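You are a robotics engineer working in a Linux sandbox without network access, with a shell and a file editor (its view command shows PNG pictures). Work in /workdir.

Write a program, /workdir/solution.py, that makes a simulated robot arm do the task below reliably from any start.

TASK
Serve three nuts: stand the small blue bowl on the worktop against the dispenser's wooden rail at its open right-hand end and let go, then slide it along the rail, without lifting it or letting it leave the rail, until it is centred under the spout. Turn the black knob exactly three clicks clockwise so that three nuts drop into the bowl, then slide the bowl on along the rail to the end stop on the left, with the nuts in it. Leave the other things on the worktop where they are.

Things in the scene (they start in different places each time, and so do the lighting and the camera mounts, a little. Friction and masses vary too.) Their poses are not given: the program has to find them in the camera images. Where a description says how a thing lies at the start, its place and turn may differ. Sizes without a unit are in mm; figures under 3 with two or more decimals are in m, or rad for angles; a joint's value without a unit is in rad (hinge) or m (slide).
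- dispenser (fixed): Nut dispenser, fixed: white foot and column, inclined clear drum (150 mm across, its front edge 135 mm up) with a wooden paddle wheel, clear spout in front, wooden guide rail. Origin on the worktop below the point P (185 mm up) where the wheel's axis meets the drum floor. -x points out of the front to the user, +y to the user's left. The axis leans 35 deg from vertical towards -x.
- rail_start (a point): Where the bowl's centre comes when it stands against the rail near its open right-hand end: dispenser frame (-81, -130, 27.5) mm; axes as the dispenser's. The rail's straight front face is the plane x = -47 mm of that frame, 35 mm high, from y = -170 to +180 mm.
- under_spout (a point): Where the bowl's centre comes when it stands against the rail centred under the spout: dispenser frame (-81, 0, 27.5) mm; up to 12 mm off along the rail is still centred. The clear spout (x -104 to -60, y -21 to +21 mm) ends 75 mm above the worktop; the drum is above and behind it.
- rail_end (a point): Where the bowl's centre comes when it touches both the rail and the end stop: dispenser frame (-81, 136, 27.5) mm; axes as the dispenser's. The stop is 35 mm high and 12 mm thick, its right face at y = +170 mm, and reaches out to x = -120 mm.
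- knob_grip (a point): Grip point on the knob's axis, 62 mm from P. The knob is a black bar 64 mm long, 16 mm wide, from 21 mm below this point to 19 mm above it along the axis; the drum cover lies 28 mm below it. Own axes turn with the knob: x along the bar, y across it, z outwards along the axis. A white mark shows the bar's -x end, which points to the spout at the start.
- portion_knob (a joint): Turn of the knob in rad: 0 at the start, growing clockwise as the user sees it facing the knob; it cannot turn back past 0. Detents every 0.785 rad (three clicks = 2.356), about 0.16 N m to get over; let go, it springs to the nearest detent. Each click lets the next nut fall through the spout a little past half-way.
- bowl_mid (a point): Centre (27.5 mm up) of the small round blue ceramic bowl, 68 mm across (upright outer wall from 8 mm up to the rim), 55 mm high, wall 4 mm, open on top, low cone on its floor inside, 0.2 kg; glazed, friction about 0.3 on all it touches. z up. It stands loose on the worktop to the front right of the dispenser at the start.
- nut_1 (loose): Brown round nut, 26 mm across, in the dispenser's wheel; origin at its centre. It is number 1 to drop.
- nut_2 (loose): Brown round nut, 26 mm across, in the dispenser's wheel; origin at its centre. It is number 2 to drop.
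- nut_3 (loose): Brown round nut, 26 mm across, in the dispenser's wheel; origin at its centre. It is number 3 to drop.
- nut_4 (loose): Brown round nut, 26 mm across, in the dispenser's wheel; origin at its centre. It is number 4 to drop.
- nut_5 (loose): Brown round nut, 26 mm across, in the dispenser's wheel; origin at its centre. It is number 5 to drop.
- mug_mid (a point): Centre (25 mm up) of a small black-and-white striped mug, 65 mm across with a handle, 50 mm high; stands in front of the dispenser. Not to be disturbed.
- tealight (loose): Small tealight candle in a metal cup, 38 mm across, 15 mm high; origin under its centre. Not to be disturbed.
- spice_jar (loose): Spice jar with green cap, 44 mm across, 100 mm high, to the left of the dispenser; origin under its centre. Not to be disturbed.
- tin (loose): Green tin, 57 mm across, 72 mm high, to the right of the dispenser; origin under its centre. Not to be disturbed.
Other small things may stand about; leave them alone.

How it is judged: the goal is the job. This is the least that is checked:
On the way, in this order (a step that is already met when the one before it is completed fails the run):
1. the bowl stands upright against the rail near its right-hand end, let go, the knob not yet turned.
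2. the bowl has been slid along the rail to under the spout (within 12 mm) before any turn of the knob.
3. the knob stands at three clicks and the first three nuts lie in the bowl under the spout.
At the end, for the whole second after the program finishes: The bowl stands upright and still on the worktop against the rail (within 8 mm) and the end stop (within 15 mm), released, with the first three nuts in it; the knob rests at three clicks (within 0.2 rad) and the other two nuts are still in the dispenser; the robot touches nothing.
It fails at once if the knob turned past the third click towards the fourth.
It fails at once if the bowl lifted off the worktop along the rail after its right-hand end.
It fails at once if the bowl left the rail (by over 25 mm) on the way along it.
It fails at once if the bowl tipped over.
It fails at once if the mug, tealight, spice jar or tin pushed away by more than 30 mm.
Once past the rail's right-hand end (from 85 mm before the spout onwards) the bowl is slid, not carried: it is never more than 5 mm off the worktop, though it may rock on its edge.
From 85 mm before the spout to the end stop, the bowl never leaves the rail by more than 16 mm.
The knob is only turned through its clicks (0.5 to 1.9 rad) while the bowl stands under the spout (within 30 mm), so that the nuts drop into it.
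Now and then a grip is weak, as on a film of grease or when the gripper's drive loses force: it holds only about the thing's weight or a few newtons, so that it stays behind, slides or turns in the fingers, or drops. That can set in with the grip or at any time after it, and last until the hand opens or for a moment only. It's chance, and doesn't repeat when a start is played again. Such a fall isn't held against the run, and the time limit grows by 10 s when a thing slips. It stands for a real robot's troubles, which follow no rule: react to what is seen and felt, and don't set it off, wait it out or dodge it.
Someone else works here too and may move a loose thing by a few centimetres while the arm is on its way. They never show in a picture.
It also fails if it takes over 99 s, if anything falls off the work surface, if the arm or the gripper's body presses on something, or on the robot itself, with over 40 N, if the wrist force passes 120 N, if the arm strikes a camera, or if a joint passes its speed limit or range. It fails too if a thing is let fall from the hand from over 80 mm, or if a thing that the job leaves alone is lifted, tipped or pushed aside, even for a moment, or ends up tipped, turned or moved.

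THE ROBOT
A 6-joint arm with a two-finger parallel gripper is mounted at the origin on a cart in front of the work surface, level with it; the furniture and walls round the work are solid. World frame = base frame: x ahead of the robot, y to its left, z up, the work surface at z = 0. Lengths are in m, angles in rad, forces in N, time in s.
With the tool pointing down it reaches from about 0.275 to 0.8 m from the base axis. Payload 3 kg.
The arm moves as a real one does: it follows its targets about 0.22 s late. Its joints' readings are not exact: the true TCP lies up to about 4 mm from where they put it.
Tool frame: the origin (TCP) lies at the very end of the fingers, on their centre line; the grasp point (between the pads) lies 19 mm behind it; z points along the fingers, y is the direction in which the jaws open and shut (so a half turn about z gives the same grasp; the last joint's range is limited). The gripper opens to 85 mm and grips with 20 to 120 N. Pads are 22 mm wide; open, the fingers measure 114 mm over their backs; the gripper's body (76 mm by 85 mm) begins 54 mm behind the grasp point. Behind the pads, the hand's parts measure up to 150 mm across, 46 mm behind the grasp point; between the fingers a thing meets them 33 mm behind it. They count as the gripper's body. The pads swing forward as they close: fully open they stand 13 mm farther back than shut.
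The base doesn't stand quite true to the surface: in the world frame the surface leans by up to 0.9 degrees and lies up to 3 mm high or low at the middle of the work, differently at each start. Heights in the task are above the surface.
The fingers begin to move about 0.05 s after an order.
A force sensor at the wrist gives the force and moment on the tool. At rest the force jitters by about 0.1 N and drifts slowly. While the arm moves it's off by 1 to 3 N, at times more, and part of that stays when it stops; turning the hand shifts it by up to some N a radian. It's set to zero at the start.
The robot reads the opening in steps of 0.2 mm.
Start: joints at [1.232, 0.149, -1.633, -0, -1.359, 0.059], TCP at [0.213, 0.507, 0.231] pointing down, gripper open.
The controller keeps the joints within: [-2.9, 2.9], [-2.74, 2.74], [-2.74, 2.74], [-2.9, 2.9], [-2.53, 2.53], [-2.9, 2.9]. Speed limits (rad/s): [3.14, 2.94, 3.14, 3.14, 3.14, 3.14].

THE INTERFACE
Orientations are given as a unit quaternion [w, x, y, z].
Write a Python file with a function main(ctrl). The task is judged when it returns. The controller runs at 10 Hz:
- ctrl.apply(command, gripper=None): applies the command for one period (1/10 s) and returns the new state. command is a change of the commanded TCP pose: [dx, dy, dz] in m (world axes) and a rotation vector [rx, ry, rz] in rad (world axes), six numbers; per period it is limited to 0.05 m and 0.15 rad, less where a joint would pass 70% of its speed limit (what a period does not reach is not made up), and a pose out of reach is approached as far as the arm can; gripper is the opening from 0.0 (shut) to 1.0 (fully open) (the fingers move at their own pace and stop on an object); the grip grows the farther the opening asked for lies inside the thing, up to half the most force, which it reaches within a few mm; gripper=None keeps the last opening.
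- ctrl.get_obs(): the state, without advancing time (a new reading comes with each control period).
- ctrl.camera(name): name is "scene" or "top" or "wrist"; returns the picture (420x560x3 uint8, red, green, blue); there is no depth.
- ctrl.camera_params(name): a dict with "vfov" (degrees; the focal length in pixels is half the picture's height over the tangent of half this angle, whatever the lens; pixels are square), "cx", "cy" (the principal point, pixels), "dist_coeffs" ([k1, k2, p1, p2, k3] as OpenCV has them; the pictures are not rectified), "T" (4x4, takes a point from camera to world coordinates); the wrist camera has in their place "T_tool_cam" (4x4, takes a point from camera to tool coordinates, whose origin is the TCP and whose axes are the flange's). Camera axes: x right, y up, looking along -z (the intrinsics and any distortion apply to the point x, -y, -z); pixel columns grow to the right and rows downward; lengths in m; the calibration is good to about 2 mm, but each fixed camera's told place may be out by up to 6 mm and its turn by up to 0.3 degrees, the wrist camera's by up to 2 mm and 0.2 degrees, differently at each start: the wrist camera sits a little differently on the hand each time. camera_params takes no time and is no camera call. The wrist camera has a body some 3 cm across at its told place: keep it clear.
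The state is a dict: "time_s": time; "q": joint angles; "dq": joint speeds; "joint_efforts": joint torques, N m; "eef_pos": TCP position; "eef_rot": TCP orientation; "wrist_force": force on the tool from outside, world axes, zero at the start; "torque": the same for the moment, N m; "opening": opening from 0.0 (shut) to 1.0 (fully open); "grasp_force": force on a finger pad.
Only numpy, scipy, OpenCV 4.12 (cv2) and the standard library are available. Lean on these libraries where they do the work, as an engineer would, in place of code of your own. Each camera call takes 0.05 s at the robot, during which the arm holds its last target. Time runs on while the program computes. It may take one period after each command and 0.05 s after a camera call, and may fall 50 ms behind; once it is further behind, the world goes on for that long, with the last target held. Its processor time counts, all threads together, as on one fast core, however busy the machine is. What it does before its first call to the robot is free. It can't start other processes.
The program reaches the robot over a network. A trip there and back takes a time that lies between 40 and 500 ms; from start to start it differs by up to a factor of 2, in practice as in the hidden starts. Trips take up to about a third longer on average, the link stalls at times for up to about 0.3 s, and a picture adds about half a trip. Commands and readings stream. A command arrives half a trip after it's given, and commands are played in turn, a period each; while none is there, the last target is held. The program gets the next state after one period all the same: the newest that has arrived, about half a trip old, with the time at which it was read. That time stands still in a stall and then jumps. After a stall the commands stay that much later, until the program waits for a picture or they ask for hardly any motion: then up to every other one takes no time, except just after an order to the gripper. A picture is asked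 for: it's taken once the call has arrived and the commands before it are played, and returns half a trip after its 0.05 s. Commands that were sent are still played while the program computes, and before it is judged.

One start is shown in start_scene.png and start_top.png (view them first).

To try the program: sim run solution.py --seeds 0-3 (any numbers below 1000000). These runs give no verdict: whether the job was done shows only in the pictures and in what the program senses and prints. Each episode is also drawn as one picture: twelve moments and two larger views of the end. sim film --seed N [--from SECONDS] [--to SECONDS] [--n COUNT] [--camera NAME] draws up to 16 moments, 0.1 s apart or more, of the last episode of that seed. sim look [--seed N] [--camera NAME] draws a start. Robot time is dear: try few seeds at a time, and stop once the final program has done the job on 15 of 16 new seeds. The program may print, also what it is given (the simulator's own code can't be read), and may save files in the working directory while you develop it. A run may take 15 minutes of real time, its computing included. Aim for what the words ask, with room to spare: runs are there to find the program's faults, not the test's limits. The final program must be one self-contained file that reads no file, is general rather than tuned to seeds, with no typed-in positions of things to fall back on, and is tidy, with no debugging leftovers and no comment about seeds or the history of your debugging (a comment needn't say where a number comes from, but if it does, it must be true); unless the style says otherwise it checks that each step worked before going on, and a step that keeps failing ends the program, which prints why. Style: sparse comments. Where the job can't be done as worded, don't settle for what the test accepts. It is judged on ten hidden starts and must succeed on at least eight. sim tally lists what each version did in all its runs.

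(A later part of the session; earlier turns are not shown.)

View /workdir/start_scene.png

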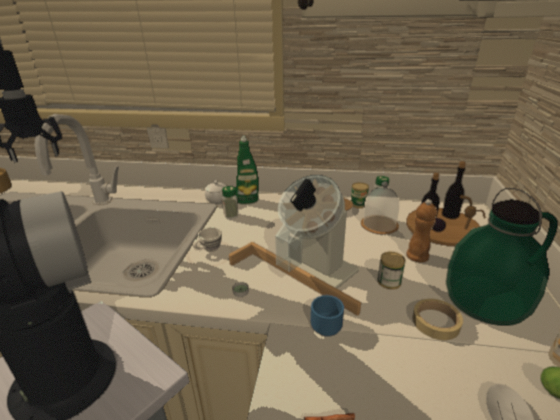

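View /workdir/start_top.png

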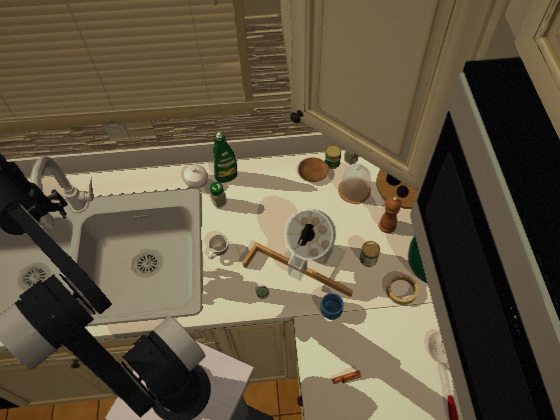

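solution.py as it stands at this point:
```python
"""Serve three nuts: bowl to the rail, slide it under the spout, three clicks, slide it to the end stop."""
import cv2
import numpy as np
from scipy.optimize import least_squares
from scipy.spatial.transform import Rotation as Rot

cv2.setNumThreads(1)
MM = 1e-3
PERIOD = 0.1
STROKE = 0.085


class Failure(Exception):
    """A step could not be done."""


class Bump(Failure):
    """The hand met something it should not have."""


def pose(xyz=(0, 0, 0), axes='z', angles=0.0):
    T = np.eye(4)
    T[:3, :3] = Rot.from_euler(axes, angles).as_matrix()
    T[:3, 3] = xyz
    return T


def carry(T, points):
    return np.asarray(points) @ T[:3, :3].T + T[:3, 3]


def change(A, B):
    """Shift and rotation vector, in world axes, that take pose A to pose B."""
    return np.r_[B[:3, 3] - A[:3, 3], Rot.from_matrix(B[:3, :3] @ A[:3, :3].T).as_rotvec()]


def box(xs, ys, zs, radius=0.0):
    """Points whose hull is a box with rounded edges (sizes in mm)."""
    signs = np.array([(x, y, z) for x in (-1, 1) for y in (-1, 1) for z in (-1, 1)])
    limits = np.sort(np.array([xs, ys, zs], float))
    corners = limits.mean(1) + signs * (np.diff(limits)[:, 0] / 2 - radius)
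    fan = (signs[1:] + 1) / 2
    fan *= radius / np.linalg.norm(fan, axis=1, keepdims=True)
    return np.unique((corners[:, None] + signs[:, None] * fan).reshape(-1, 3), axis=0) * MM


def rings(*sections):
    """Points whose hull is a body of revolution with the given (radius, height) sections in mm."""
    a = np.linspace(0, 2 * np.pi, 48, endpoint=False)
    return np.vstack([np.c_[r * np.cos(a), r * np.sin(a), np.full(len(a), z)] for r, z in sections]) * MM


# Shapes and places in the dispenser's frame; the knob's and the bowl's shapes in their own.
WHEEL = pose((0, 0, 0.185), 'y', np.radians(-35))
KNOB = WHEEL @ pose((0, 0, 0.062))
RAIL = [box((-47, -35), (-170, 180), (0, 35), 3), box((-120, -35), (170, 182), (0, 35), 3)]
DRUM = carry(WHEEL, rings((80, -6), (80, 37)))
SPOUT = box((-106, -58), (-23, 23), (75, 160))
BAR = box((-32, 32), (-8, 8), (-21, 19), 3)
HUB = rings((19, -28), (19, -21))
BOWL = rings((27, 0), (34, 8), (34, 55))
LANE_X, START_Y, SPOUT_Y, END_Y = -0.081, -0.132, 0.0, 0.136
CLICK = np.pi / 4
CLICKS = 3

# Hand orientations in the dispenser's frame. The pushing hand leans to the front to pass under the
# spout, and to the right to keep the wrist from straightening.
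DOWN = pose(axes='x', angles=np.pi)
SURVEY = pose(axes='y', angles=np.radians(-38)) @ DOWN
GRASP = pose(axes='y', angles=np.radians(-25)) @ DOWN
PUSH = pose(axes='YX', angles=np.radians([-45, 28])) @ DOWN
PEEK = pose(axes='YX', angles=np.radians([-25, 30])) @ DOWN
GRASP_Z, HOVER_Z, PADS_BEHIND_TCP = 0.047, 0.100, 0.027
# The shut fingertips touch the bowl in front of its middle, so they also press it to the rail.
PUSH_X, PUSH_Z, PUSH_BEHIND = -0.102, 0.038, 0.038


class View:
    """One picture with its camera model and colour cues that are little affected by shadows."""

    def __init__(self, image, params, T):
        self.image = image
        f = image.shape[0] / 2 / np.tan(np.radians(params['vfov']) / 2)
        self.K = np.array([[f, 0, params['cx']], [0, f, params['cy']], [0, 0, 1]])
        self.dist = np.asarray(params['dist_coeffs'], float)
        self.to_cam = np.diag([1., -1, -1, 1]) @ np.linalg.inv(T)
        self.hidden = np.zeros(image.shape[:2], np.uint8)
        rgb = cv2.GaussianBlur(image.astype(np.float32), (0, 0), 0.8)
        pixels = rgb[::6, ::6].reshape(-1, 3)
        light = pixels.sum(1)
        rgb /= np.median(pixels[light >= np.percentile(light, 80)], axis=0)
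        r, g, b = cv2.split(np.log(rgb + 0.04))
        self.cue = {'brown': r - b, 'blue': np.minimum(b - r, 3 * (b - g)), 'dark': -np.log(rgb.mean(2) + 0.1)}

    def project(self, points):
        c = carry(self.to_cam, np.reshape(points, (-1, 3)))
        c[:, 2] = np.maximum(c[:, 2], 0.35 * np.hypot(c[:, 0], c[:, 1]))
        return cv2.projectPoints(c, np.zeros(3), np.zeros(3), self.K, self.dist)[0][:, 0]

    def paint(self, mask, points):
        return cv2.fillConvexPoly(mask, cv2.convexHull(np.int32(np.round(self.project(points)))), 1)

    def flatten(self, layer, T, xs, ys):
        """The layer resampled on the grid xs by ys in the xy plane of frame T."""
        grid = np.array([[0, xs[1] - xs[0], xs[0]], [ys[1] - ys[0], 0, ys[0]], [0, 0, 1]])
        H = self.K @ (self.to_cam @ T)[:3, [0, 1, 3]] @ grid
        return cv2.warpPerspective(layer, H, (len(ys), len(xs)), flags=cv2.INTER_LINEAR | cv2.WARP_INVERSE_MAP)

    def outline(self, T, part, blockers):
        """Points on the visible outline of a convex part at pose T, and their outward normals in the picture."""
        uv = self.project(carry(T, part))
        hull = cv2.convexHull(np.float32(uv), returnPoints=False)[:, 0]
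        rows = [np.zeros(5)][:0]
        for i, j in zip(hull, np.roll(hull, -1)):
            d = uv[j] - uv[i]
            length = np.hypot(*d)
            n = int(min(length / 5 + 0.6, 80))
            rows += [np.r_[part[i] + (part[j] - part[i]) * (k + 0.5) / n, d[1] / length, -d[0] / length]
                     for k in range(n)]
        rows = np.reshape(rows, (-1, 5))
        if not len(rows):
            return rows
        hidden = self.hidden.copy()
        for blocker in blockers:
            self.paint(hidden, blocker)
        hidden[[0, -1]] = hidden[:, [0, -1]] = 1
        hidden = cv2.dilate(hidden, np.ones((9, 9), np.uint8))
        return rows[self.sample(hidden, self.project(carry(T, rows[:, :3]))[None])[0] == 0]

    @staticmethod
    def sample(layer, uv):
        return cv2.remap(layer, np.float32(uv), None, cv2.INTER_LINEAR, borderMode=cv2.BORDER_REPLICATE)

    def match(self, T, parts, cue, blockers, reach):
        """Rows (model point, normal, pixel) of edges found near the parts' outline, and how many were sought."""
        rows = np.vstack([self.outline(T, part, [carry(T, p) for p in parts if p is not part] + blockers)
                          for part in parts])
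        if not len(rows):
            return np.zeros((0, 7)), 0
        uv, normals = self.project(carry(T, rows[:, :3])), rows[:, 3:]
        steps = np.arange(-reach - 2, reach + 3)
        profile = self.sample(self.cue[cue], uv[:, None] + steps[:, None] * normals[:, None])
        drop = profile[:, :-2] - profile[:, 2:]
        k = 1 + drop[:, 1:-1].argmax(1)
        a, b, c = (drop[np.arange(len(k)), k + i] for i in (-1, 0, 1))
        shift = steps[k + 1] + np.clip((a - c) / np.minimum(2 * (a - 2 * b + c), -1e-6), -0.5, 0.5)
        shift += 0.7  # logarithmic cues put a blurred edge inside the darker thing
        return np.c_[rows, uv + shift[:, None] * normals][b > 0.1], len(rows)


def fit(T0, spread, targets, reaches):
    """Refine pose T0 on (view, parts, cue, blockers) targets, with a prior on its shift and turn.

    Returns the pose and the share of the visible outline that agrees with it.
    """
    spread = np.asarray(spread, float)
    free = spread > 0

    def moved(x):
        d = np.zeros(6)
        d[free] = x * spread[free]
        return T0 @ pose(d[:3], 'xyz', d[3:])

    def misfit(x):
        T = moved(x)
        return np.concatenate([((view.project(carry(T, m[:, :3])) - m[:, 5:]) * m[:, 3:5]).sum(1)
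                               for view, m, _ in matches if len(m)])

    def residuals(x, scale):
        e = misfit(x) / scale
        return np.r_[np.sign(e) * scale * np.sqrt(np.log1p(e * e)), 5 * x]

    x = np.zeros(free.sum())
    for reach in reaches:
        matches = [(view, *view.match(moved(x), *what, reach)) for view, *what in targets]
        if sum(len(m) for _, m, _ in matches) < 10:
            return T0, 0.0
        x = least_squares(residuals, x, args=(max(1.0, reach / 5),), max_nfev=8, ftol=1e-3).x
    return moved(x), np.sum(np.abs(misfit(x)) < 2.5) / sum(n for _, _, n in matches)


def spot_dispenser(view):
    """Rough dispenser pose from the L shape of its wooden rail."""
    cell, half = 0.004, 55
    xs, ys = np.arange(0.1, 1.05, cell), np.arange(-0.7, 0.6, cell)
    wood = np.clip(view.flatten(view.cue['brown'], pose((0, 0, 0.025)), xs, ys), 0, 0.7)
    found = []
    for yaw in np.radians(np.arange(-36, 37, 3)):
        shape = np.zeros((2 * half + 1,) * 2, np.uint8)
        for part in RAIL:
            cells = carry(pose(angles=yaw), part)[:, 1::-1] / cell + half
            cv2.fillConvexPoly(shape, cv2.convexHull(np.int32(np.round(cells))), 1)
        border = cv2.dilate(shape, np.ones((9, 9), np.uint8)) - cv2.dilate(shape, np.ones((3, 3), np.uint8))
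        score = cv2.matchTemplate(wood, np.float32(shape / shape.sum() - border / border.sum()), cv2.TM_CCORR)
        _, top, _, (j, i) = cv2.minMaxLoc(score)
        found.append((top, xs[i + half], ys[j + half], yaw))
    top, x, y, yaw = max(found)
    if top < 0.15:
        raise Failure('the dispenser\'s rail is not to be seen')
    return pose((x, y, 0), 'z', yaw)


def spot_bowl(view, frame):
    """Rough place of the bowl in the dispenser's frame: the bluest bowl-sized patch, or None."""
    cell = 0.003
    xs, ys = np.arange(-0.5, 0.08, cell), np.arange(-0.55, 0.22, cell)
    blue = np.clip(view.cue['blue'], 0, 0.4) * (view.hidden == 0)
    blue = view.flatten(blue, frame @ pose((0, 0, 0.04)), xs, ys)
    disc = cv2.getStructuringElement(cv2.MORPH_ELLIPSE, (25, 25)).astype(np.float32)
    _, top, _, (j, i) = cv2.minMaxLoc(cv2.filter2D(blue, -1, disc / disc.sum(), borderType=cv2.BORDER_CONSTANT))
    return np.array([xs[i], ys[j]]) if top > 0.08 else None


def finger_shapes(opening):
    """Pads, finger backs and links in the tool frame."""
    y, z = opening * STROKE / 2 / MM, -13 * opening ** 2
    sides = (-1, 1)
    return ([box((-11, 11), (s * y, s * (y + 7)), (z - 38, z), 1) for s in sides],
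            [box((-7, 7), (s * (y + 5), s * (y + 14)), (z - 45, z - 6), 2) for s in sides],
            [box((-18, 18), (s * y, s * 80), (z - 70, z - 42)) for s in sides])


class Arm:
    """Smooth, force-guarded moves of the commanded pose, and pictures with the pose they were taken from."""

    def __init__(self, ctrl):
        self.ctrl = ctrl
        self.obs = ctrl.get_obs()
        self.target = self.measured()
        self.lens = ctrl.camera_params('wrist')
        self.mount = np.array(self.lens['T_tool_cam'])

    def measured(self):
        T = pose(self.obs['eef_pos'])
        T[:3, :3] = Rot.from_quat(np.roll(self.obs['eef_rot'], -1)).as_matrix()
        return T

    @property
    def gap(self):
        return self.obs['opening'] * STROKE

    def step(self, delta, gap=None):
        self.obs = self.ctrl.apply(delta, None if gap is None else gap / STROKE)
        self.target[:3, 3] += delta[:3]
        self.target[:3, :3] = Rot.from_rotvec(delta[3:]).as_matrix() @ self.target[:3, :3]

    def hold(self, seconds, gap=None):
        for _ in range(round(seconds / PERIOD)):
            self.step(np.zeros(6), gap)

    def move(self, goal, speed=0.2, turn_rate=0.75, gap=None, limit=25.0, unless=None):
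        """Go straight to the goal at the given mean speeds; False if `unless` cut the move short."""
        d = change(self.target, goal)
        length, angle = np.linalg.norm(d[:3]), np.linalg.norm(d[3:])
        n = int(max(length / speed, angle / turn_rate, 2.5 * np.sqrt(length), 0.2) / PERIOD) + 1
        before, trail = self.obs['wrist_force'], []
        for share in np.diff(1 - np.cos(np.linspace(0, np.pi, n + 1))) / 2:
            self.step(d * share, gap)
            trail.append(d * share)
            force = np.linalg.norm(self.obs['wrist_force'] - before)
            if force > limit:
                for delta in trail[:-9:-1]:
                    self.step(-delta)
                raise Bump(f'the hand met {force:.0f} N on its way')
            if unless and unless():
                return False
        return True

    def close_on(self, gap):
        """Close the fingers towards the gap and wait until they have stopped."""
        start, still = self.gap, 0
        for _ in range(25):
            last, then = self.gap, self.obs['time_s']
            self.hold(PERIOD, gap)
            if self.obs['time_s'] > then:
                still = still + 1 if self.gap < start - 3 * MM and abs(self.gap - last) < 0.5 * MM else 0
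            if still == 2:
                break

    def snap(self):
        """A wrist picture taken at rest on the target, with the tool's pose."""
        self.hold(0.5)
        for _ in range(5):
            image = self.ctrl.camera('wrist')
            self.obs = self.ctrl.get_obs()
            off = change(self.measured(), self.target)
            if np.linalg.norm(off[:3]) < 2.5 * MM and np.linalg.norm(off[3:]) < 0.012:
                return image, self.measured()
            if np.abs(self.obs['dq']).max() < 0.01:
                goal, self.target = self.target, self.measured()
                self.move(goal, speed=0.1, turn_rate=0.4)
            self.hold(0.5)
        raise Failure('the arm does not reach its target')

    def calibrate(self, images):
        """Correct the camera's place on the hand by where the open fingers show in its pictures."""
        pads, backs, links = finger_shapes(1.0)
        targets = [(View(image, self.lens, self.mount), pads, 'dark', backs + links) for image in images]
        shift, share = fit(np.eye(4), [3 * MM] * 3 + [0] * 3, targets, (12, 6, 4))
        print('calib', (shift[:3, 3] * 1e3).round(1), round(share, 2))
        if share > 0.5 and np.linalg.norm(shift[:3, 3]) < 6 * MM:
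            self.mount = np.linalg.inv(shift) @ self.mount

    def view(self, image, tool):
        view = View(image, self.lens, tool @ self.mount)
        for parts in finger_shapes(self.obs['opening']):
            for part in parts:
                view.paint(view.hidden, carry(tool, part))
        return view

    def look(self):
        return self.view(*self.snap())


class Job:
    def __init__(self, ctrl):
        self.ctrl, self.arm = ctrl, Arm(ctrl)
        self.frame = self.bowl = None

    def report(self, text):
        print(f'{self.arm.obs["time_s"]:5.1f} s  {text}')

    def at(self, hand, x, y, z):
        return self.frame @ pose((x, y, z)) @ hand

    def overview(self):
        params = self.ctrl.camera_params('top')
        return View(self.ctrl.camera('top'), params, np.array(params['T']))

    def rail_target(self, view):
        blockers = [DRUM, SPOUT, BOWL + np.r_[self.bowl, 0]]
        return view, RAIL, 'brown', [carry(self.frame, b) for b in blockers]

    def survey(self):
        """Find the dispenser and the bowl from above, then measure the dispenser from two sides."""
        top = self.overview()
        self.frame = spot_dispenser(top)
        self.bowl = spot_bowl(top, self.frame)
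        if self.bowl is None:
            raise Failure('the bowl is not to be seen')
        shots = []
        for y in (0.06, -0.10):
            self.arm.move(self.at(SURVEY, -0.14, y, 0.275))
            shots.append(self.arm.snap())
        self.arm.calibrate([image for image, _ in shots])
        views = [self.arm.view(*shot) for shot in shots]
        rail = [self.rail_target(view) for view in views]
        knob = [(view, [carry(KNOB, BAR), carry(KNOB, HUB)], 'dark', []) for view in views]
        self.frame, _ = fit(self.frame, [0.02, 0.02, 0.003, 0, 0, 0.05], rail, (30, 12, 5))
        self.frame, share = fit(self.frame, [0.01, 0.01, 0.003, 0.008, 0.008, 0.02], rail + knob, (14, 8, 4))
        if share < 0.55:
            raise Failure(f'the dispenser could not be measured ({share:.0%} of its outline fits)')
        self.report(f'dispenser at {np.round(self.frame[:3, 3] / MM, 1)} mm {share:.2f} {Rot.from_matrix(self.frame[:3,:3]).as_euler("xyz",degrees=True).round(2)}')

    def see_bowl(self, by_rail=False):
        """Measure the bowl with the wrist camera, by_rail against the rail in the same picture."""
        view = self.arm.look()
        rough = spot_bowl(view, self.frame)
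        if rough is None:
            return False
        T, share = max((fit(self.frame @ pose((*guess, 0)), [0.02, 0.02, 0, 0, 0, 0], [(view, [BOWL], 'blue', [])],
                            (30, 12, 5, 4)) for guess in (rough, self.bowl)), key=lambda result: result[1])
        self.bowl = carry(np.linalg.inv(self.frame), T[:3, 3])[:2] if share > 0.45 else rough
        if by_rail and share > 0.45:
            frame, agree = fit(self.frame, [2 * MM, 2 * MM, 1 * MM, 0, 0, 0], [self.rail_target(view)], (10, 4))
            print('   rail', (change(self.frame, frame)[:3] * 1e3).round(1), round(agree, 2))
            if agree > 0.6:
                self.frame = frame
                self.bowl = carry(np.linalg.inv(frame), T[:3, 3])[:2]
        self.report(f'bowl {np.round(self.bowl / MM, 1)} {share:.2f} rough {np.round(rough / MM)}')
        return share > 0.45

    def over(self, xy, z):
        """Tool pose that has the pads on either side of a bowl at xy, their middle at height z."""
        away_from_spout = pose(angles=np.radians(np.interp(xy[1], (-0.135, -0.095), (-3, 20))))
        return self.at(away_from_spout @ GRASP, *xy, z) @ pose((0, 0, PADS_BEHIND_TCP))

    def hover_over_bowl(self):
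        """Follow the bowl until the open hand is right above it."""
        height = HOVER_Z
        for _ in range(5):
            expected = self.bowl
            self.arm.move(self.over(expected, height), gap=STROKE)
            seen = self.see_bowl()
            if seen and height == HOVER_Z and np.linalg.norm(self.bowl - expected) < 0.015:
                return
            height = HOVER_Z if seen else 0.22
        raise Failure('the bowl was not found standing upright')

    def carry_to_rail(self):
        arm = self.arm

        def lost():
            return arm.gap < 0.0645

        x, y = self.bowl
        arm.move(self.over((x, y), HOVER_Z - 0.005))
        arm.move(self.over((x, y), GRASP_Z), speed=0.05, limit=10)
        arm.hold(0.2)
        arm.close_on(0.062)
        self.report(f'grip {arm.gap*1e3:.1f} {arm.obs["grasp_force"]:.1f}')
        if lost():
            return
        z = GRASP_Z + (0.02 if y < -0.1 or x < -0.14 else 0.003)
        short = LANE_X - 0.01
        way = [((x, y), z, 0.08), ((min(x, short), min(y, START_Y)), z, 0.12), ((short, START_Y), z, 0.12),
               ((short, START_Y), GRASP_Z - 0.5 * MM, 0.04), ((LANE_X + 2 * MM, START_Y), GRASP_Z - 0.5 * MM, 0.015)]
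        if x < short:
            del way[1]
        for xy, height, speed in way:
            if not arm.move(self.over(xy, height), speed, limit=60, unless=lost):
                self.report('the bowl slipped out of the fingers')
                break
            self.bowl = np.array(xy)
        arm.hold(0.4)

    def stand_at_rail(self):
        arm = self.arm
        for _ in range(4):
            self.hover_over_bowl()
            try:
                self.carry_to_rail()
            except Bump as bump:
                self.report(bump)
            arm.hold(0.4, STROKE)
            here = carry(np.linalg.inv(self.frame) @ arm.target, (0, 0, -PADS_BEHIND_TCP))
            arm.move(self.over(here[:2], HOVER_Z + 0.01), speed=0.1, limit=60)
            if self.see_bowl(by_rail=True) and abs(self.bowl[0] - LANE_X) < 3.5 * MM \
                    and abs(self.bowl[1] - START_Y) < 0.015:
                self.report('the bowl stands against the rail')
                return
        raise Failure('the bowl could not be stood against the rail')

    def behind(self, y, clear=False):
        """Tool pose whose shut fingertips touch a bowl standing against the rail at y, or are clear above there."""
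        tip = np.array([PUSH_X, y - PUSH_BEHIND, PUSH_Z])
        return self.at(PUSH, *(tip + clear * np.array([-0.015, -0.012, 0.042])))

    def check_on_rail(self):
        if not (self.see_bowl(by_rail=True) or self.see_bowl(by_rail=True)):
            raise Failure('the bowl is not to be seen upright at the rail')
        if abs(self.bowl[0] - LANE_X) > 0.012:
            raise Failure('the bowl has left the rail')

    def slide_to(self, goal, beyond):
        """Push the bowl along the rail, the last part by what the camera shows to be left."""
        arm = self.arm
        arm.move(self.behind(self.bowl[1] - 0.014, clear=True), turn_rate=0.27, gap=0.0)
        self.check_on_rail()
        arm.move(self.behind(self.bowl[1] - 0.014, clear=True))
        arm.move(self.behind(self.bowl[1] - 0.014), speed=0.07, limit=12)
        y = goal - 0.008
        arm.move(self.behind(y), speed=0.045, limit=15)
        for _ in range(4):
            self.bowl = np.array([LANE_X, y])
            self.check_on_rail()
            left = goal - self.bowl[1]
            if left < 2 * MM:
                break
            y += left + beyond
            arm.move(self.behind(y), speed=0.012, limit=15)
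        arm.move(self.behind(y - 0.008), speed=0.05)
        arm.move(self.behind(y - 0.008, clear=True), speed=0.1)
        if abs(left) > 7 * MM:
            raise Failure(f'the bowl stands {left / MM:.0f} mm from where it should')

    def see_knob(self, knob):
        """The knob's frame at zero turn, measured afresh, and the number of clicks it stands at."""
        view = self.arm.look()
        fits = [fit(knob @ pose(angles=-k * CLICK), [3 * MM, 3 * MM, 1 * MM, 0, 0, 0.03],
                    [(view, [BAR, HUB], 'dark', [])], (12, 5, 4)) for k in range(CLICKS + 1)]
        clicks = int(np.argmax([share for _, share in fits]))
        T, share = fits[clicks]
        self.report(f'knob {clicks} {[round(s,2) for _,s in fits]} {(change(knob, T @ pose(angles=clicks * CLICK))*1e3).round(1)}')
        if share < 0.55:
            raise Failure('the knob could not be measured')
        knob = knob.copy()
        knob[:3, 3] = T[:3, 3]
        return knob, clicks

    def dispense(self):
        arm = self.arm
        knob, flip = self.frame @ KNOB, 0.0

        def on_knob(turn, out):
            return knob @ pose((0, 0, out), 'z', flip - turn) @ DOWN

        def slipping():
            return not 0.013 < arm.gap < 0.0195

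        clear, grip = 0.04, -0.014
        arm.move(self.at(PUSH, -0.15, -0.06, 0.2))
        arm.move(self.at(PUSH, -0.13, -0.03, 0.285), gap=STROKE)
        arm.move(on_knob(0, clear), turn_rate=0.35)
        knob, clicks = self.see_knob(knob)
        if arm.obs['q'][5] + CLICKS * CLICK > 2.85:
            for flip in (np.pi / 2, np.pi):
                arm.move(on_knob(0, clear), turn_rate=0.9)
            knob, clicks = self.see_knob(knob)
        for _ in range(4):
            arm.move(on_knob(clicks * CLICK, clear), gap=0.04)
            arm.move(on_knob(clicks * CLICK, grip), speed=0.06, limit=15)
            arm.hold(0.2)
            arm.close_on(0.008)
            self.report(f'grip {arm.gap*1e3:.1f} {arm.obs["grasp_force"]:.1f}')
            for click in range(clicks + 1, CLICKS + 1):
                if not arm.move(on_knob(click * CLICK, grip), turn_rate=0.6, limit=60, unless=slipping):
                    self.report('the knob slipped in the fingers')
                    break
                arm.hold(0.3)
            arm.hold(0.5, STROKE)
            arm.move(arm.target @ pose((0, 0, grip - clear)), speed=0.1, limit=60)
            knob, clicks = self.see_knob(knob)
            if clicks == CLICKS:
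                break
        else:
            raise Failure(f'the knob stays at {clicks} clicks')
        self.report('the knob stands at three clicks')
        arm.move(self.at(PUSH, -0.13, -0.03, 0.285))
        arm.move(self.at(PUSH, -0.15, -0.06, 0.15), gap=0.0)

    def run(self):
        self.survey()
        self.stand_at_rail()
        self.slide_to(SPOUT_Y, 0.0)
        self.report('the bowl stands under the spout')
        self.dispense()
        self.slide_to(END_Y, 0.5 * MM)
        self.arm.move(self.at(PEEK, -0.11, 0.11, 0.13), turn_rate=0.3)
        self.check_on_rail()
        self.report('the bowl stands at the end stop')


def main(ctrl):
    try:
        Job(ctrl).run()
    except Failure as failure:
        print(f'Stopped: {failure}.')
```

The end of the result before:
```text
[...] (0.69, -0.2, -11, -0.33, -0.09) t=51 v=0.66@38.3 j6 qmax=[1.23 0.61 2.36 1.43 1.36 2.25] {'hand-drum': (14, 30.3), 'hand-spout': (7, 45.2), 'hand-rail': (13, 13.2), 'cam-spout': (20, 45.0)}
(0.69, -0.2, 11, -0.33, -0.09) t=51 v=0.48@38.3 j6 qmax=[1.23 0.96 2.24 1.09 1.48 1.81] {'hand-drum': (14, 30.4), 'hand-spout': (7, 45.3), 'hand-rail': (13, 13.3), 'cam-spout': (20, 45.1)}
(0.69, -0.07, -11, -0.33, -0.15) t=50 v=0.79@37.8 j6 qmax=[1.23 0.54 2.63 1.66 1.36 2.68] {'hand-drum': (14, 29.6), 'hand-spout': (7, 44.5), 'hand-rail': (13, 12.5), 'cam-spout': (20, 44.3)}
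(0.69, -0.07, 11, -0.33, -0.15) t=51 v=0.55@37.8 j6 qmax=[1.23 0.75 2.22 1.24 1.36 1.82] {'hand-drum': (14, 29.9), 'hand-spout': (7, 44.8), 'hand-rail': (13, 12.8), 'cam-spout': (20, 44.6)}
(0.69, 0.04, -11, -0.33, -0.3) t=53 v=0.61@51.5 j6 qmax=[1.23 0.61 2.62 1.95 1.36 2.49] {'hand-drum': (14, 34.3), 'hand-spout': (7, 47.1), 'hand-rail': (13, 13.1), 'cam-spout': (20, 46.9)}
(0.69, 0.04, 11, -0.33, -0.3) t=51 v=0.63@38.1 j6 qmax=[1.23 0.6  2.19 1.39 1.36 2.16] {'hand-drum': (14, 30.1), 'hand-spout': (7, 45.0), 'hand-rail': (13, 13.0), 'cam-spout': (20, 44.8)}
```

```bash
cd /workdir; sed -i 's/arm.move(self.at(PUSH, -0.13, -0.03, 0.285))$/arm.move(self.at(PUSH, -0.13, -0.03, 0.285), turn_rate=0.62)/; s/-0.102, 0.038, 0.038/-0.103, 0.037, 0.038/' solution.py
cat > mont.py <<'E'
import sys,pickle,cv2,numpy as np
L,S=pickle.load(open(f'd/r{sys.argv[1]}.pkl','rb'))
I=[]
for s in S:
    if s[0]=='wrist':
        g=s[1][...,::-1].copy(); cv2.putText(g,'%.1f'%s[3]['time_s'],(5,25),0,.8,(0,0,255),2); I.append(cv2.resize(g,None,fx=.85,fy=.85,interpolation=cv2.INTER_AREA))
while len(I)%4: I.append(I[0]*0)
cv2.imwrite('z.png',np.vstack([np.hstack(I[i:i+4]) for i in range(0,len(I),4)]))
E
cat solution.py logger.txt > dev.py; sim run dev.py --seeds 0-0; python3 mont.py 0
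```

View /workdir/z.png

```text
seed 0: ran (55.65 s, 0.74 s of it while the program computed)
  peaks (forces smoothed over 0.04 s; joint_speed as a share of its limit): {'wrist_N': 76.02, 'joint_speed': 0.52}
  printed:
    calib [-1.   1.1 -1. ] 0.85
      5.5 s  dispenser at [ 5.256e+02 -1.148e+02  2.000e-01] mm 1.00 [ 0.42  0.2  -7.94]
      7.5 s  bowl [-134.3 -135.2] 1.00 rough [-137. -136.]
      9.6 s  grip 67.2 64.2
       rail [-0.5  0.3  0. ] 1.0
     14.3 s  bowl [ -80.9 -132.7] 1.00 rough [ -83. -133.]
     14.3 s  the bowl stands against the rail
       rail [0.4 1.3 0.2] 1.0
     17.3 s  bowl [ -80.5 -132. ] 1.00 rough [ -77. -124.]
       rail [0.3 0.8 0.4] 1.0
     22.4 s  bowl [-81.  -12.9] 1.00 rough [-77.  -7.]
       rail [-0.1  0.   0.2] 1.0
     24.4 s  bowl [-81.1   0.6] 0.93 rough [-80.   5.]
     25.3 s  the bowl stands under the spout
     29.2 s  knob 0 [np.float64(0.97), np.float64(0.27), np.float64(0.09), np.float64(0.14)] [-0.1 -2.5  0.1 -5.4  0.7  7.8]
     31.3 s  grip 15.2 63.8
     38.2 s  knob 3 [np.float64(0.23), np.float64(0.15), np.float64(0.14), np.float64(0.97)] [ 0.1 -1.1  0.1 -4.2  0.5  6.1]
     38.2 s  the knob stands at three clicks
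       rail [-0.  -0.2  0.1] 1.0
     44.7 s  bowl [-80.8   0.9] 0.89 rough [-86.  -4.]
       rail [-0.2 -0.9 -0.1] 1.0
     49.6 s  bowl [-81.7 124.3] 1.00 rough [-77. 131.]
       rail [-0.  -0.2  0. ] 1.0
     51.4 s  bowl [-81.8 135. ] 0.99 rough [-77. 143.]
       rail [-0.1 -0.3 -0.1] 1.0
     54.2 s  bowl [-81.4 135.6] 1.00 rough [-80. 137.]
     54.2 s  the bowl stands at the end stop
    log 0
seed 0 drawn, picture: /workdir/pics/film_4_0.png
1 run
```

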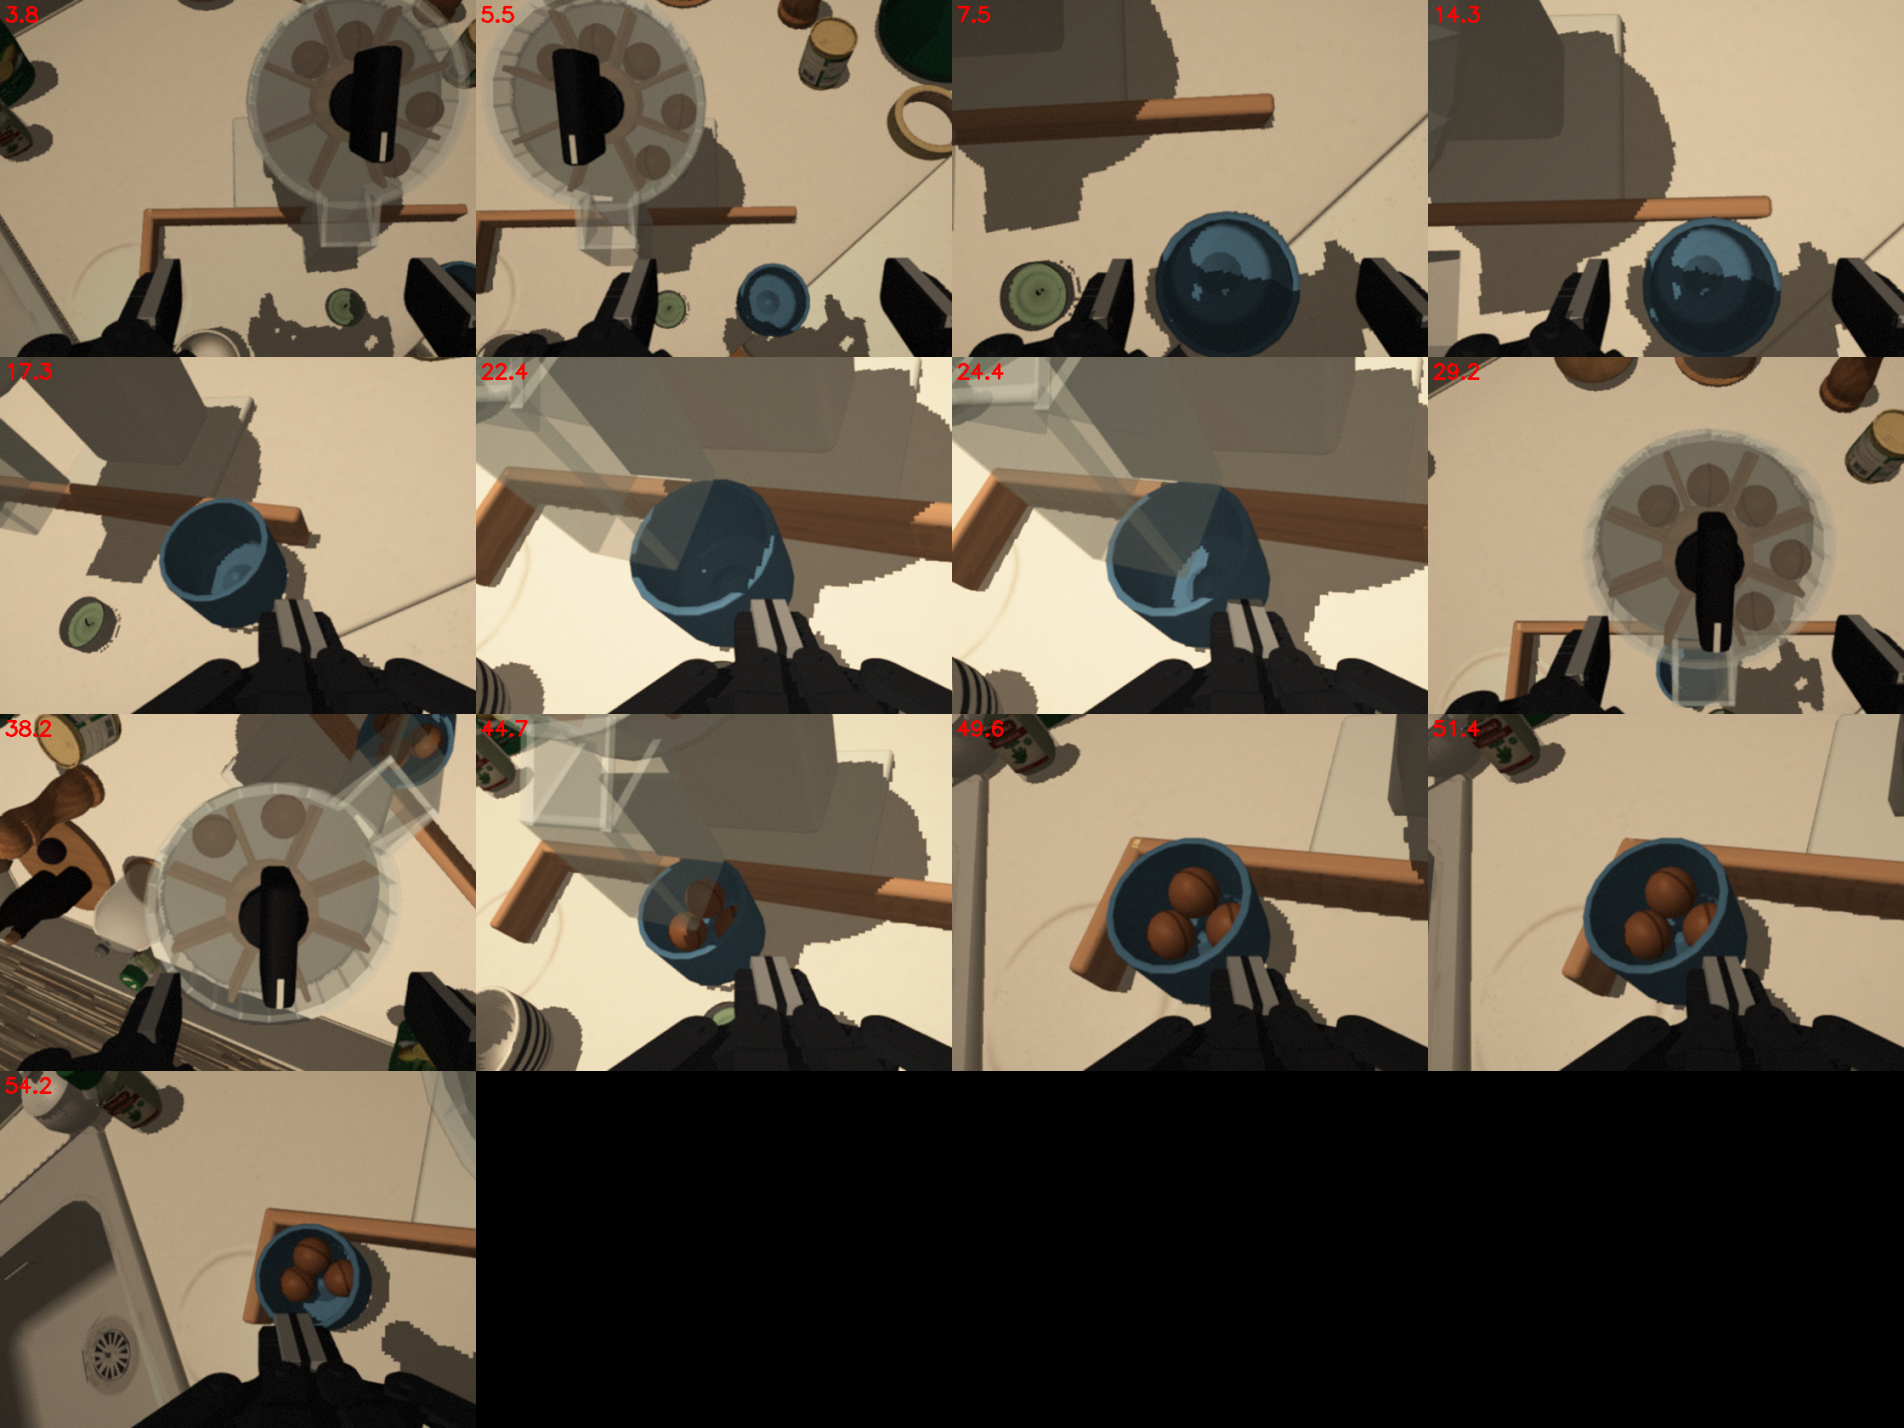

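```bash
cd /workdir; cat > forces.py <<'E'
import sys,pickle,numpy as np
from scipy.spatial.transform import Rotation as Rot
L,S=pickle.load(open(f'd/r{sys.argv[1]}.pkl','rb')); th=float(sys.argv[2])
D=[s for s in S if s[4] is not None][-1][4]
t0,t1=(float(sys.argv[3]),float(sys.argv[4])) if len(sys.argv)>3 else (0,0)
for o,c,g in L:
    f=D[:3,:3].T@o['wrist_force']; R=Rot.from_quat(np.roll(o['eef_rot'],-1)).as_matrix()
    if np.linalg.norm(f)>th or t0<o['time_s']<t1: print('%.1f'%o['time_s'],((o['eef_pos']-D[:3,3])@D[:3,:3]*1e3).round(1),'F',f.round(1),'Ftool',(R.T@o['wrist_force']).round(1),'Mz %.2f'%(R.T@o['torque'])[2],'gap %.1f'%(o['opening']*85),'g %.0f'%o['grasp_force'],'q6 %.2f'%o['q'][5])
E
python3 forces.py 0 3; sim tally
```

```text
6.6 [-126.2 -121.4  177. ] F [-1.4 -2.8  0.3] Ftool [-1.   2.8 -0.9] Mz 0.01 gap 85.0 g 0 q6 -0.60
9.4 [-121.4 -135.9   23. ] F [ 1.8 -3.2 20.1] Ftool [ 10.3   3.1 -17.3] Mz 0.06 gap 67.2 g 64 q6 -0.72
9.4 [-121.3 -136.    23. ] F [-7.5  3.9 29.8] Ftool [  5.8  -3.5 -30.2] Mz 0.07 gap 67.2 g 64 q6 -0.72
9.6 [-121.3 -136.    23. ] F [-8.1  2.9 30. ] Ftool [  5.3  -2.4 -30.7] Mz 0.04 gap 67.2 g 64 q6 -0.72
9.7 [-121.3 -136.    23. ] F [-8.2  2.9 30.1] Ftool [  5.3  -2.4 -30.8] Mz 0.04 gap 67.2 g 64 q6 -0.72
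9.8 [-121.3 -135.9   23. ] F [-8.1  3.  29.9] Ftool [  5.2  -2.5 -30.6] Mz 0.05 gap 67.2 g 64 q6 -0.72
9.9 [-121.3 -135.9   23. ] F [-7.8  2.8 28.7] Ftool [  5.   -2.4 -29.3] Mz 0.03 gap 67.2 g 64 q6 -0.72
11.5 [ -78.5 -133.3   23.3] F [-1.8  0.5  7.5] Ftool [ 1.5 -0.4 -7.6] Mz 0.07 gap 67.0 g 68 q6 -0.69
11.6 [ -77.4 -133.8   23.3] F [-2.7  1.  10.8] Ftool [  2.1  -0.9 -11. ] Mz 0.09 gap 67.0 g 68 q6 -0.69
11.7 [ -76.5 -134.2   23.3] F [-3.3 -0.5 12.1] Ftool [  2.2   0.6 -12.4] Mz 0.08 gap 67.0 g 69 q6 -0.69
11.8 [ -74.8 -134.2   23.3] F [-3.4 -0.9 11.8] Ftool [  2.    1.  -12.1] Mz 0.07 gap 67.0 g 69 q6 -0.69
11.9 [ -72.8 -134.1   23.3] F [-2.9 -1.1 11.7] Ftool [  2.4   1.2 -11.8] Mz 0.07 gap 67.0 g 69 q6 -0.68
12.0 [ -70.6 -134.    23.3] F [-3.3 -1.3 11.4] Ftool [  1.9   1.3 -11.7] Mz 0.05 gap 67.0 g 69 q6 -0.68
12.1 [ -69.  -133.8   23.2] F [-30.9  -0.5  37.9] Ftool [-11.7   1.2 -47.5] Mz -0.10 gap 67.0 g 72 q6 -0.68
12.2 [ -68.8 -133.8   23. ] F [-47.1   3.8  54.1] Ftool [-19.6  -2.8 -69.1] Mz -0.44 gap 67.0 g 74 q6 -0.68
12.3 [ -68.4 -133.8   22.8] F [-48.8   4.8  55.5] Ftool [-20.6  -3.7 -71.1] Mz -0.45 gap 67.0 g 75 q6 -0.68
12.4 [ -68.2 -133.8   22.6] F [-45.7   3.3  49.3] Ftool [-20.5  -2.3 -64.1] Mz -0.19 gap 67.0 g 75 q6 -0.67
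12.5 [ -68.1 -133.8   22.5] F [-44.2   4.1  48.9] Ftool [-19.3  -3.2 -63.1] Mz -0.22 gap 67.0 g 75 q6 -0.67
12.6 [ -68.  -133.8   22.5] F [-48.6   5.1  54. ] Ftool [-21.2  -4.  -69.6] Mz -0.29 gap 67.0 g 75 q6 -0.67
31.1 [-27.4  -1.7 225.5] F [-23.    7.9  24.2] Ftool [ -5.   -7.8 -33. ] Mz -0.02 gap 15.2 g 64 q6 -0.06
31.2 [-27.4  -1.6 225.6] F [-22.8   8.   24. ] Ftool [ -4.9  -8.  -32.8] Mz -0.01 gap 15.2 g 64 q6 -0.06
31.3 [-27.4  -1.6 225.5] F [-22.8   7.8  24. ] Ftool [ -4.9  -7.8 -32.7] Mz -0.00 gap 15.2 g 64 q6 -0.06
31.4 [-27.4  -1.6 225.6] F [-22.9   7.9  24.1] Ftool [ -4.9  -7.9 -32.8] Mz 0.01 gap 15.2 g 64 q6 -0.06
31.5 [-27.4  -1.6 225.5] F [-22.9   7.9  24.1] Ftool [ -5.   -7.9 -32.9] Mz 0.00 gap 15.2 g 64 q6 -0.06
31.6 [-27.4  -1.6 225.5] F [-22.8   7.9  24.1] Ftool [ -4.9  -7.9 -32.8] Mz -0.02 gap 15.2 g 64 q6 -0.06
31.7 [-27.4  -1.7 225.5] F [-22.6   7.8  24. ] Ftool [ -4.9  -7.7 -32.7] Mz -0.05 gap 15.2 g 64 q6 -0.04
31.8 [-27.4  -1.7 225.6] F [-22.7   7.3  23.9] Ftool [ -5.2  -7.1 -32.6] Mz -0.09 gap 15.2 g 64 q6 -0.01
31.8 [-27.4  -1.6 225.6] F [-22.3   7.   24.1] Ftool [ -4.9  -6.7 -32.6] Mz -0.12 gap 15.2 g 64 q6 0.00
31.8 [-27.4  -1.6 225.6] F [-22.3   7.   24.1] Ftool [ -4.9  -6.7 -32.6] Mz -0.12 gap 15.2 g 64 q6 0.00
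32.1 [-27.4  -1.7 225.5] F [-23.1   3.9  23.9] Ftool [ -6.   -2.7 -32.8] Mz -0.19 gap 15.2 g 64 q6 0.16
32.2 [-27.4  -1.7 225.5] F [-23.9   2.8  24.5] Ftool [ -6.   -1.2 -33.8] Mz -0.18 gap 15.2 g 64 q6 0.21
32.3 [-27.4  -1.7 225.5] F [-23.5   1.   23.1] Ftool [ -5.9   1.1 -32.4] Mz -0.12 gap 15.2 g 64 q6 0.28
32.4 [-27.4  -1.8 225.5] F [-24.4  -0.2  23. ] Ftool [ -6.1   2.8 -32.9] Mz -0.02 gap 15.2 g 64 q6 0.35
32.5 [-27.4  -1.8 225.5] F [-25.2  -1.2  24.7] Ftool [ -5.1   4.2 -34.6] Mz 0.07 gap 15.2 g 64 q6 0.44
32.6 [-27.4  -1.8 225.5] F [-26.   -3.1  23.8] Ftool [ -4.8   6.7 -34.4] Mz 0.11 gap 15.2 g 64 q6 0.51
32.7 [-27.4  -1.8 225.5] F [-19.3  -4.5  16.4] Ftool [ -2.4   7.4 -24.5] Mz 0.10 gap 15.2 g 63 q6 0.58
32.8 [-27.4  -1.8 225.4] F [-8.5 -5.7  7.6] Ftool [  1.7   6.  -11.1] Mz 0.08 gap 15.2 g 63 q6 0.64
32.9 [-27.4  -1.8 225.4] F [-8.3 -6.9  5.9] Ftool [ 2.2  7.3 -9.6] Mz 0.06 gap 15.2 g 64 q6 0.68
33.0 [-27.5  -1.8 225.4] F [-7.7 -6.9  5.7] Ftool [ 2.6  7.1 -9.1] Mz 0.02 gap 15.2 g 64 q6 0.70
33.1 [-27.4  -1.8 225.4] F [-7.9 -7.   5.7] Ftool [ 2.6  7.2 -9.2] Mz 0.00 gap 15.2 g 64 q6 0.71
33.2 [-27.5  -1.8 225.4] F [-7.7 -7.   5.7] Ftool [ 2.8  7.1 -9.1] Mz 0.00 gap 15.2 g 65 q6 0.72
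33.3 [-27.4  -1.8 225.4] F [-7.5 -6.9  5.6] Ftool [ 2.8  7.  -8.9] Mz -0.00 gap 15.2 g 65 q6 0.72
33.4 [-27.5  -1.8 225.4] F [-7.9 -7.6  5.8] Ftool [ 3.2  7.6 -9.3] Mz -0.02 gap 15.2 g 65 q6 0.73
33.5 [-27.4  -1.8 225.4] F [-8.6 -7.4  5.7] Ftool [ 2.8  7.8 -9.6] Mz -0.06 gap 15.2 g 65 q6 0.75
33.6 [-27.5  -1.8 225.3] F [-8.5 -8.3  5.6] Ftool [ 3.7  8.4 -9.5] Mz -0.10 gap 15.2 g 65 q6 0.78
33.7 [-27.5  -1.8 225.3] F [-9.3 -8.8  6. ] Ftool [  4.3   8.7 -10.3] Mz -0.16 gap 15.2 g 65 q6 0.84
33.8 [-27.5  -1.9 225.3] F [-9.9 -9.7  4.6] Ftool [ 4.7 10.1 -9.5] Mz -0.19 gap 15.2 g 65 q6 0.88
33.9 [-27.5  -1.9 225.3] F [-11.3 -10.5   5.9] Ftool [  6.   10.4 -11.3] Mz -0.21 gap 15.2 g 65 q6 0.97
34.0 [-27.5  -1.9 225.3] F [-13.4 -11.3   6. ] Ftool [  6.8  11.8 -12.6] Mz -0.14 gap 15.2 g 65 q6 1.05
34.1 [-27.5  -1.9 225.3] F [-14.8 -12.1   5.4] Ftool [  7.9  12.8 -12.9] Mz -0.04 gap 15.2 g 65 q6 1.13
34.2 [-27.6  -1.9 225.3] F [-17.1 -13.1   5.4] Ftool [  9.4  14.2 -14.3] Mz 0.05 gap 15.2 g 65 q6 1.22
34.3 [-27.6  -1.9 225.3] F [-18.3 -13.6   5.6] Ftool [ 10.8  14.4 -15.1] Mz 0.11 gap 15.2 g 65 q6 1.29
34.4 [-27.6  -1.9 225.2] F [-17.7 -12.8   4.5] Ftool [ 10.8  13.8 -13.9] Mz 0.11 gap 15.2 g 66 q6 1.35
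34.4 [-27.6  -1.9 225.2] F [-18.6 -13.1   5.6] Ftool [ 11.4  13.6 -15.3] Mz 0.10 gap 15.2 g 66 q6 1.38
34.6 [-27.6  -1.9 225.1] F [-15.6 -11.4   5. ] Ftool [ 10.9  10.4 -13.1] Mz 0.05 gap 15.2 g 66 q6 1.46
34.7 [-27.7  -1.9 225.1] F [-15.3 -11.2   5.3] Ftool [ 11.    9.7 -13.1] Mz 0.02 gap 15.2 g 67 q6 1.49
34.8 [-27.7  -1.9 225.1] F [-15.2 -11.4   5. ] Ftool [ 11.3   9.7 -12.9] Mz 0.02 gap 15.2 g 67 q6 1.50
34.9 [-27.7  -1.9 225.1] F [-15.8 -11.1   5. ] Ftool [ 11.1  10.1 -13.2] Mz 0.01 gap 15.2 g 67 q6 1.51
35.0 [-27.7  -1.9 225.1] F [-15.9 -11.7   4.7] Ftool [ 11.8  10.3 -12.9] Mz -0.01 gap 15.2 g 67 q6 1.51
35.1 [-27.7  -1.9 225.1] F [-15.9 -11.6   4.4] Ftool [ 11.8  10.4 -12.7] Mz -0.04 gap 15.2 g 67 q6 1.52
35.2 [-27.7  -1.9 225.1] F [-16.5 -11.6   4.8] Ftool [ 12.1  10.3 -13.4] Mz -0.08 gap 15.2 g 67 q6 1.55
35.3 [-27.7  -1.9 225.1] F [-17.9 -11.9   5.2] Ftool [ 12.9  10.6 -14.5] Mz -0.13 gap 15.2 g 67 q6 1.59
35.4 [-27.7  -1.9 225. ] F [-18.  -11.3   5.6] Ftool [ 12.8   9.9 -14.9] Mz -0.18 gap 15.2 g 67 q6 1.64
35.5 [-27.7  -1.9 225. ] F [-22.6 -12.    8.2] Ftool [ 14.5  11.1 -19.7] Mz -0.22 gap 15.2 g 67 q6 1.71
35.6 [-27.7  -1.9 224.9] F [-29.5 -10.7  17.6] Ftool [ 14.2  10.5 -31.3] Mz -0.18 gap 15.2 g 69 q6 1.79
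35.7 [-27.7  -1.9 225. ] F [-32.   -9.5  18. ] Ftool [ 14.5  11.5 -33.1] Mz -0.10 gap 15.2 g 70 q6 1.87
35.8 [-27.7  -1.9 224.9] F [-32.8  -8.5  17.4] Ftool [ 15.   11.5 -33.1] Mz 0.01 gap 15.2 g 70 q6 1.96
35.9 [-27.8  -1.9 224.9] F [-35.3  -7.7  18.2] Ftool [ 16.   12.1 -35.1] Mz 0.08 gap 15.2 g 70 q6 2.04
36.0 [-27.8  -1.8 224.9] F [-36.6  -7.6  18.8] Ftool [ 17.2  11.5 -36.4] Mz 0.11 gap 15.2 g 70 q6 2.11
36.1 [-27.8  -1.8 224.8] F [-31.5  -5.8  13.7] Ftool [ 15.7  10.4 -29.3] Mz 0.07 gap 15.2 g 70 q6 2.18
36.2 [-27.8  -1.8 224.8] F [-25.3  -5.1   7.5] Ftool [ 14.7   8.9 -20.7] Mz 0.03 gap 15.2 g 69 q6 2.23
36.3 [-27.8  -1.8 224.8] F [-25.7  -4.7   7.4] Ftool [ 14.9   9.1 -20.8] Mz 0.02 gap 15.2 g 69 q6 2.26
36.4 [-27.8  -1.8 224.8] F [-25.8  -4.7   7.4] Ftool [ 15.1   8.8 -20.9] Mz 0.03 gap 15.2 g 69 q6 2.28
36.5 [-27.8  -1.8 224.8] F [-25.5  -4.1   7.5] Ftool [ 14.6   8.9 -20.8] Mz 0.01 gap 15.2 g 69 q6 2.29
51.0 [-102.9  102.3   37.5] F [-1.5 -2.9  0.8] Ftool [-0.5  1.8 -2.8] Mz 0.02 gap -0.0 g 1 q6 -1.76
51.0 [-102.8  102.3   37.5] F [-1.7 -3.3  1.1] Ftool [-0.4  2.  -3.3] Mz 0.01 gap -0.0 g 2 q6 -1.76
51.2 [-102.9  102.4   37.5] F [-1.8 -3.7  1. ] Ftool [-0.6  2.3 -3.5] Mz 0.02 gap -0.0 g 2 q6 -1.76
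51.6 [-102.9  102.5   37.5] F [-1.9 -4.3  1.1] Ftool [-0.6  2.7 -3.9] Mz 0.02 gap -0.0 g 2 q6 -1.76
51.7 [-102.9  102.5   37.5] F [-1.8 -4.3  1.1] Ftool [-0.5  2.8 -3.9] Mz 0.02 gap -0.0 g 2 q6 -1.76
51.8 [-102.9  102.5   37.5] F [-2.  -4.3  1.1] Ftool [-0.6  2.8 -4. ] Mz 0.02 gap -0.0 g 2 q6 -1.76
version 1, probe.py: 1 runs, on seeds 0; peak wrist force 0 N, highest fall 0 mm, largest shift of a thing to be left alone 0 mm
version 2, probe.py: 1 runs, on seeds 0; peak wrist force 1 N, highest fall 0 mm, largest shift of a thing to be left alone 0 mm
version 3, probe.py: 1 runs, on seeds 5; peak wrist force 1 N, highest fall 0 mm, largest shift of a thing to be left alone 0 mm
version 4, dev.py: 1 runs, on seeds 0; peak wrist force 76 N, highest fall 88 mm, largest shift of a thing to be left alone 0 mm
The program as it stands hasn't run.
```

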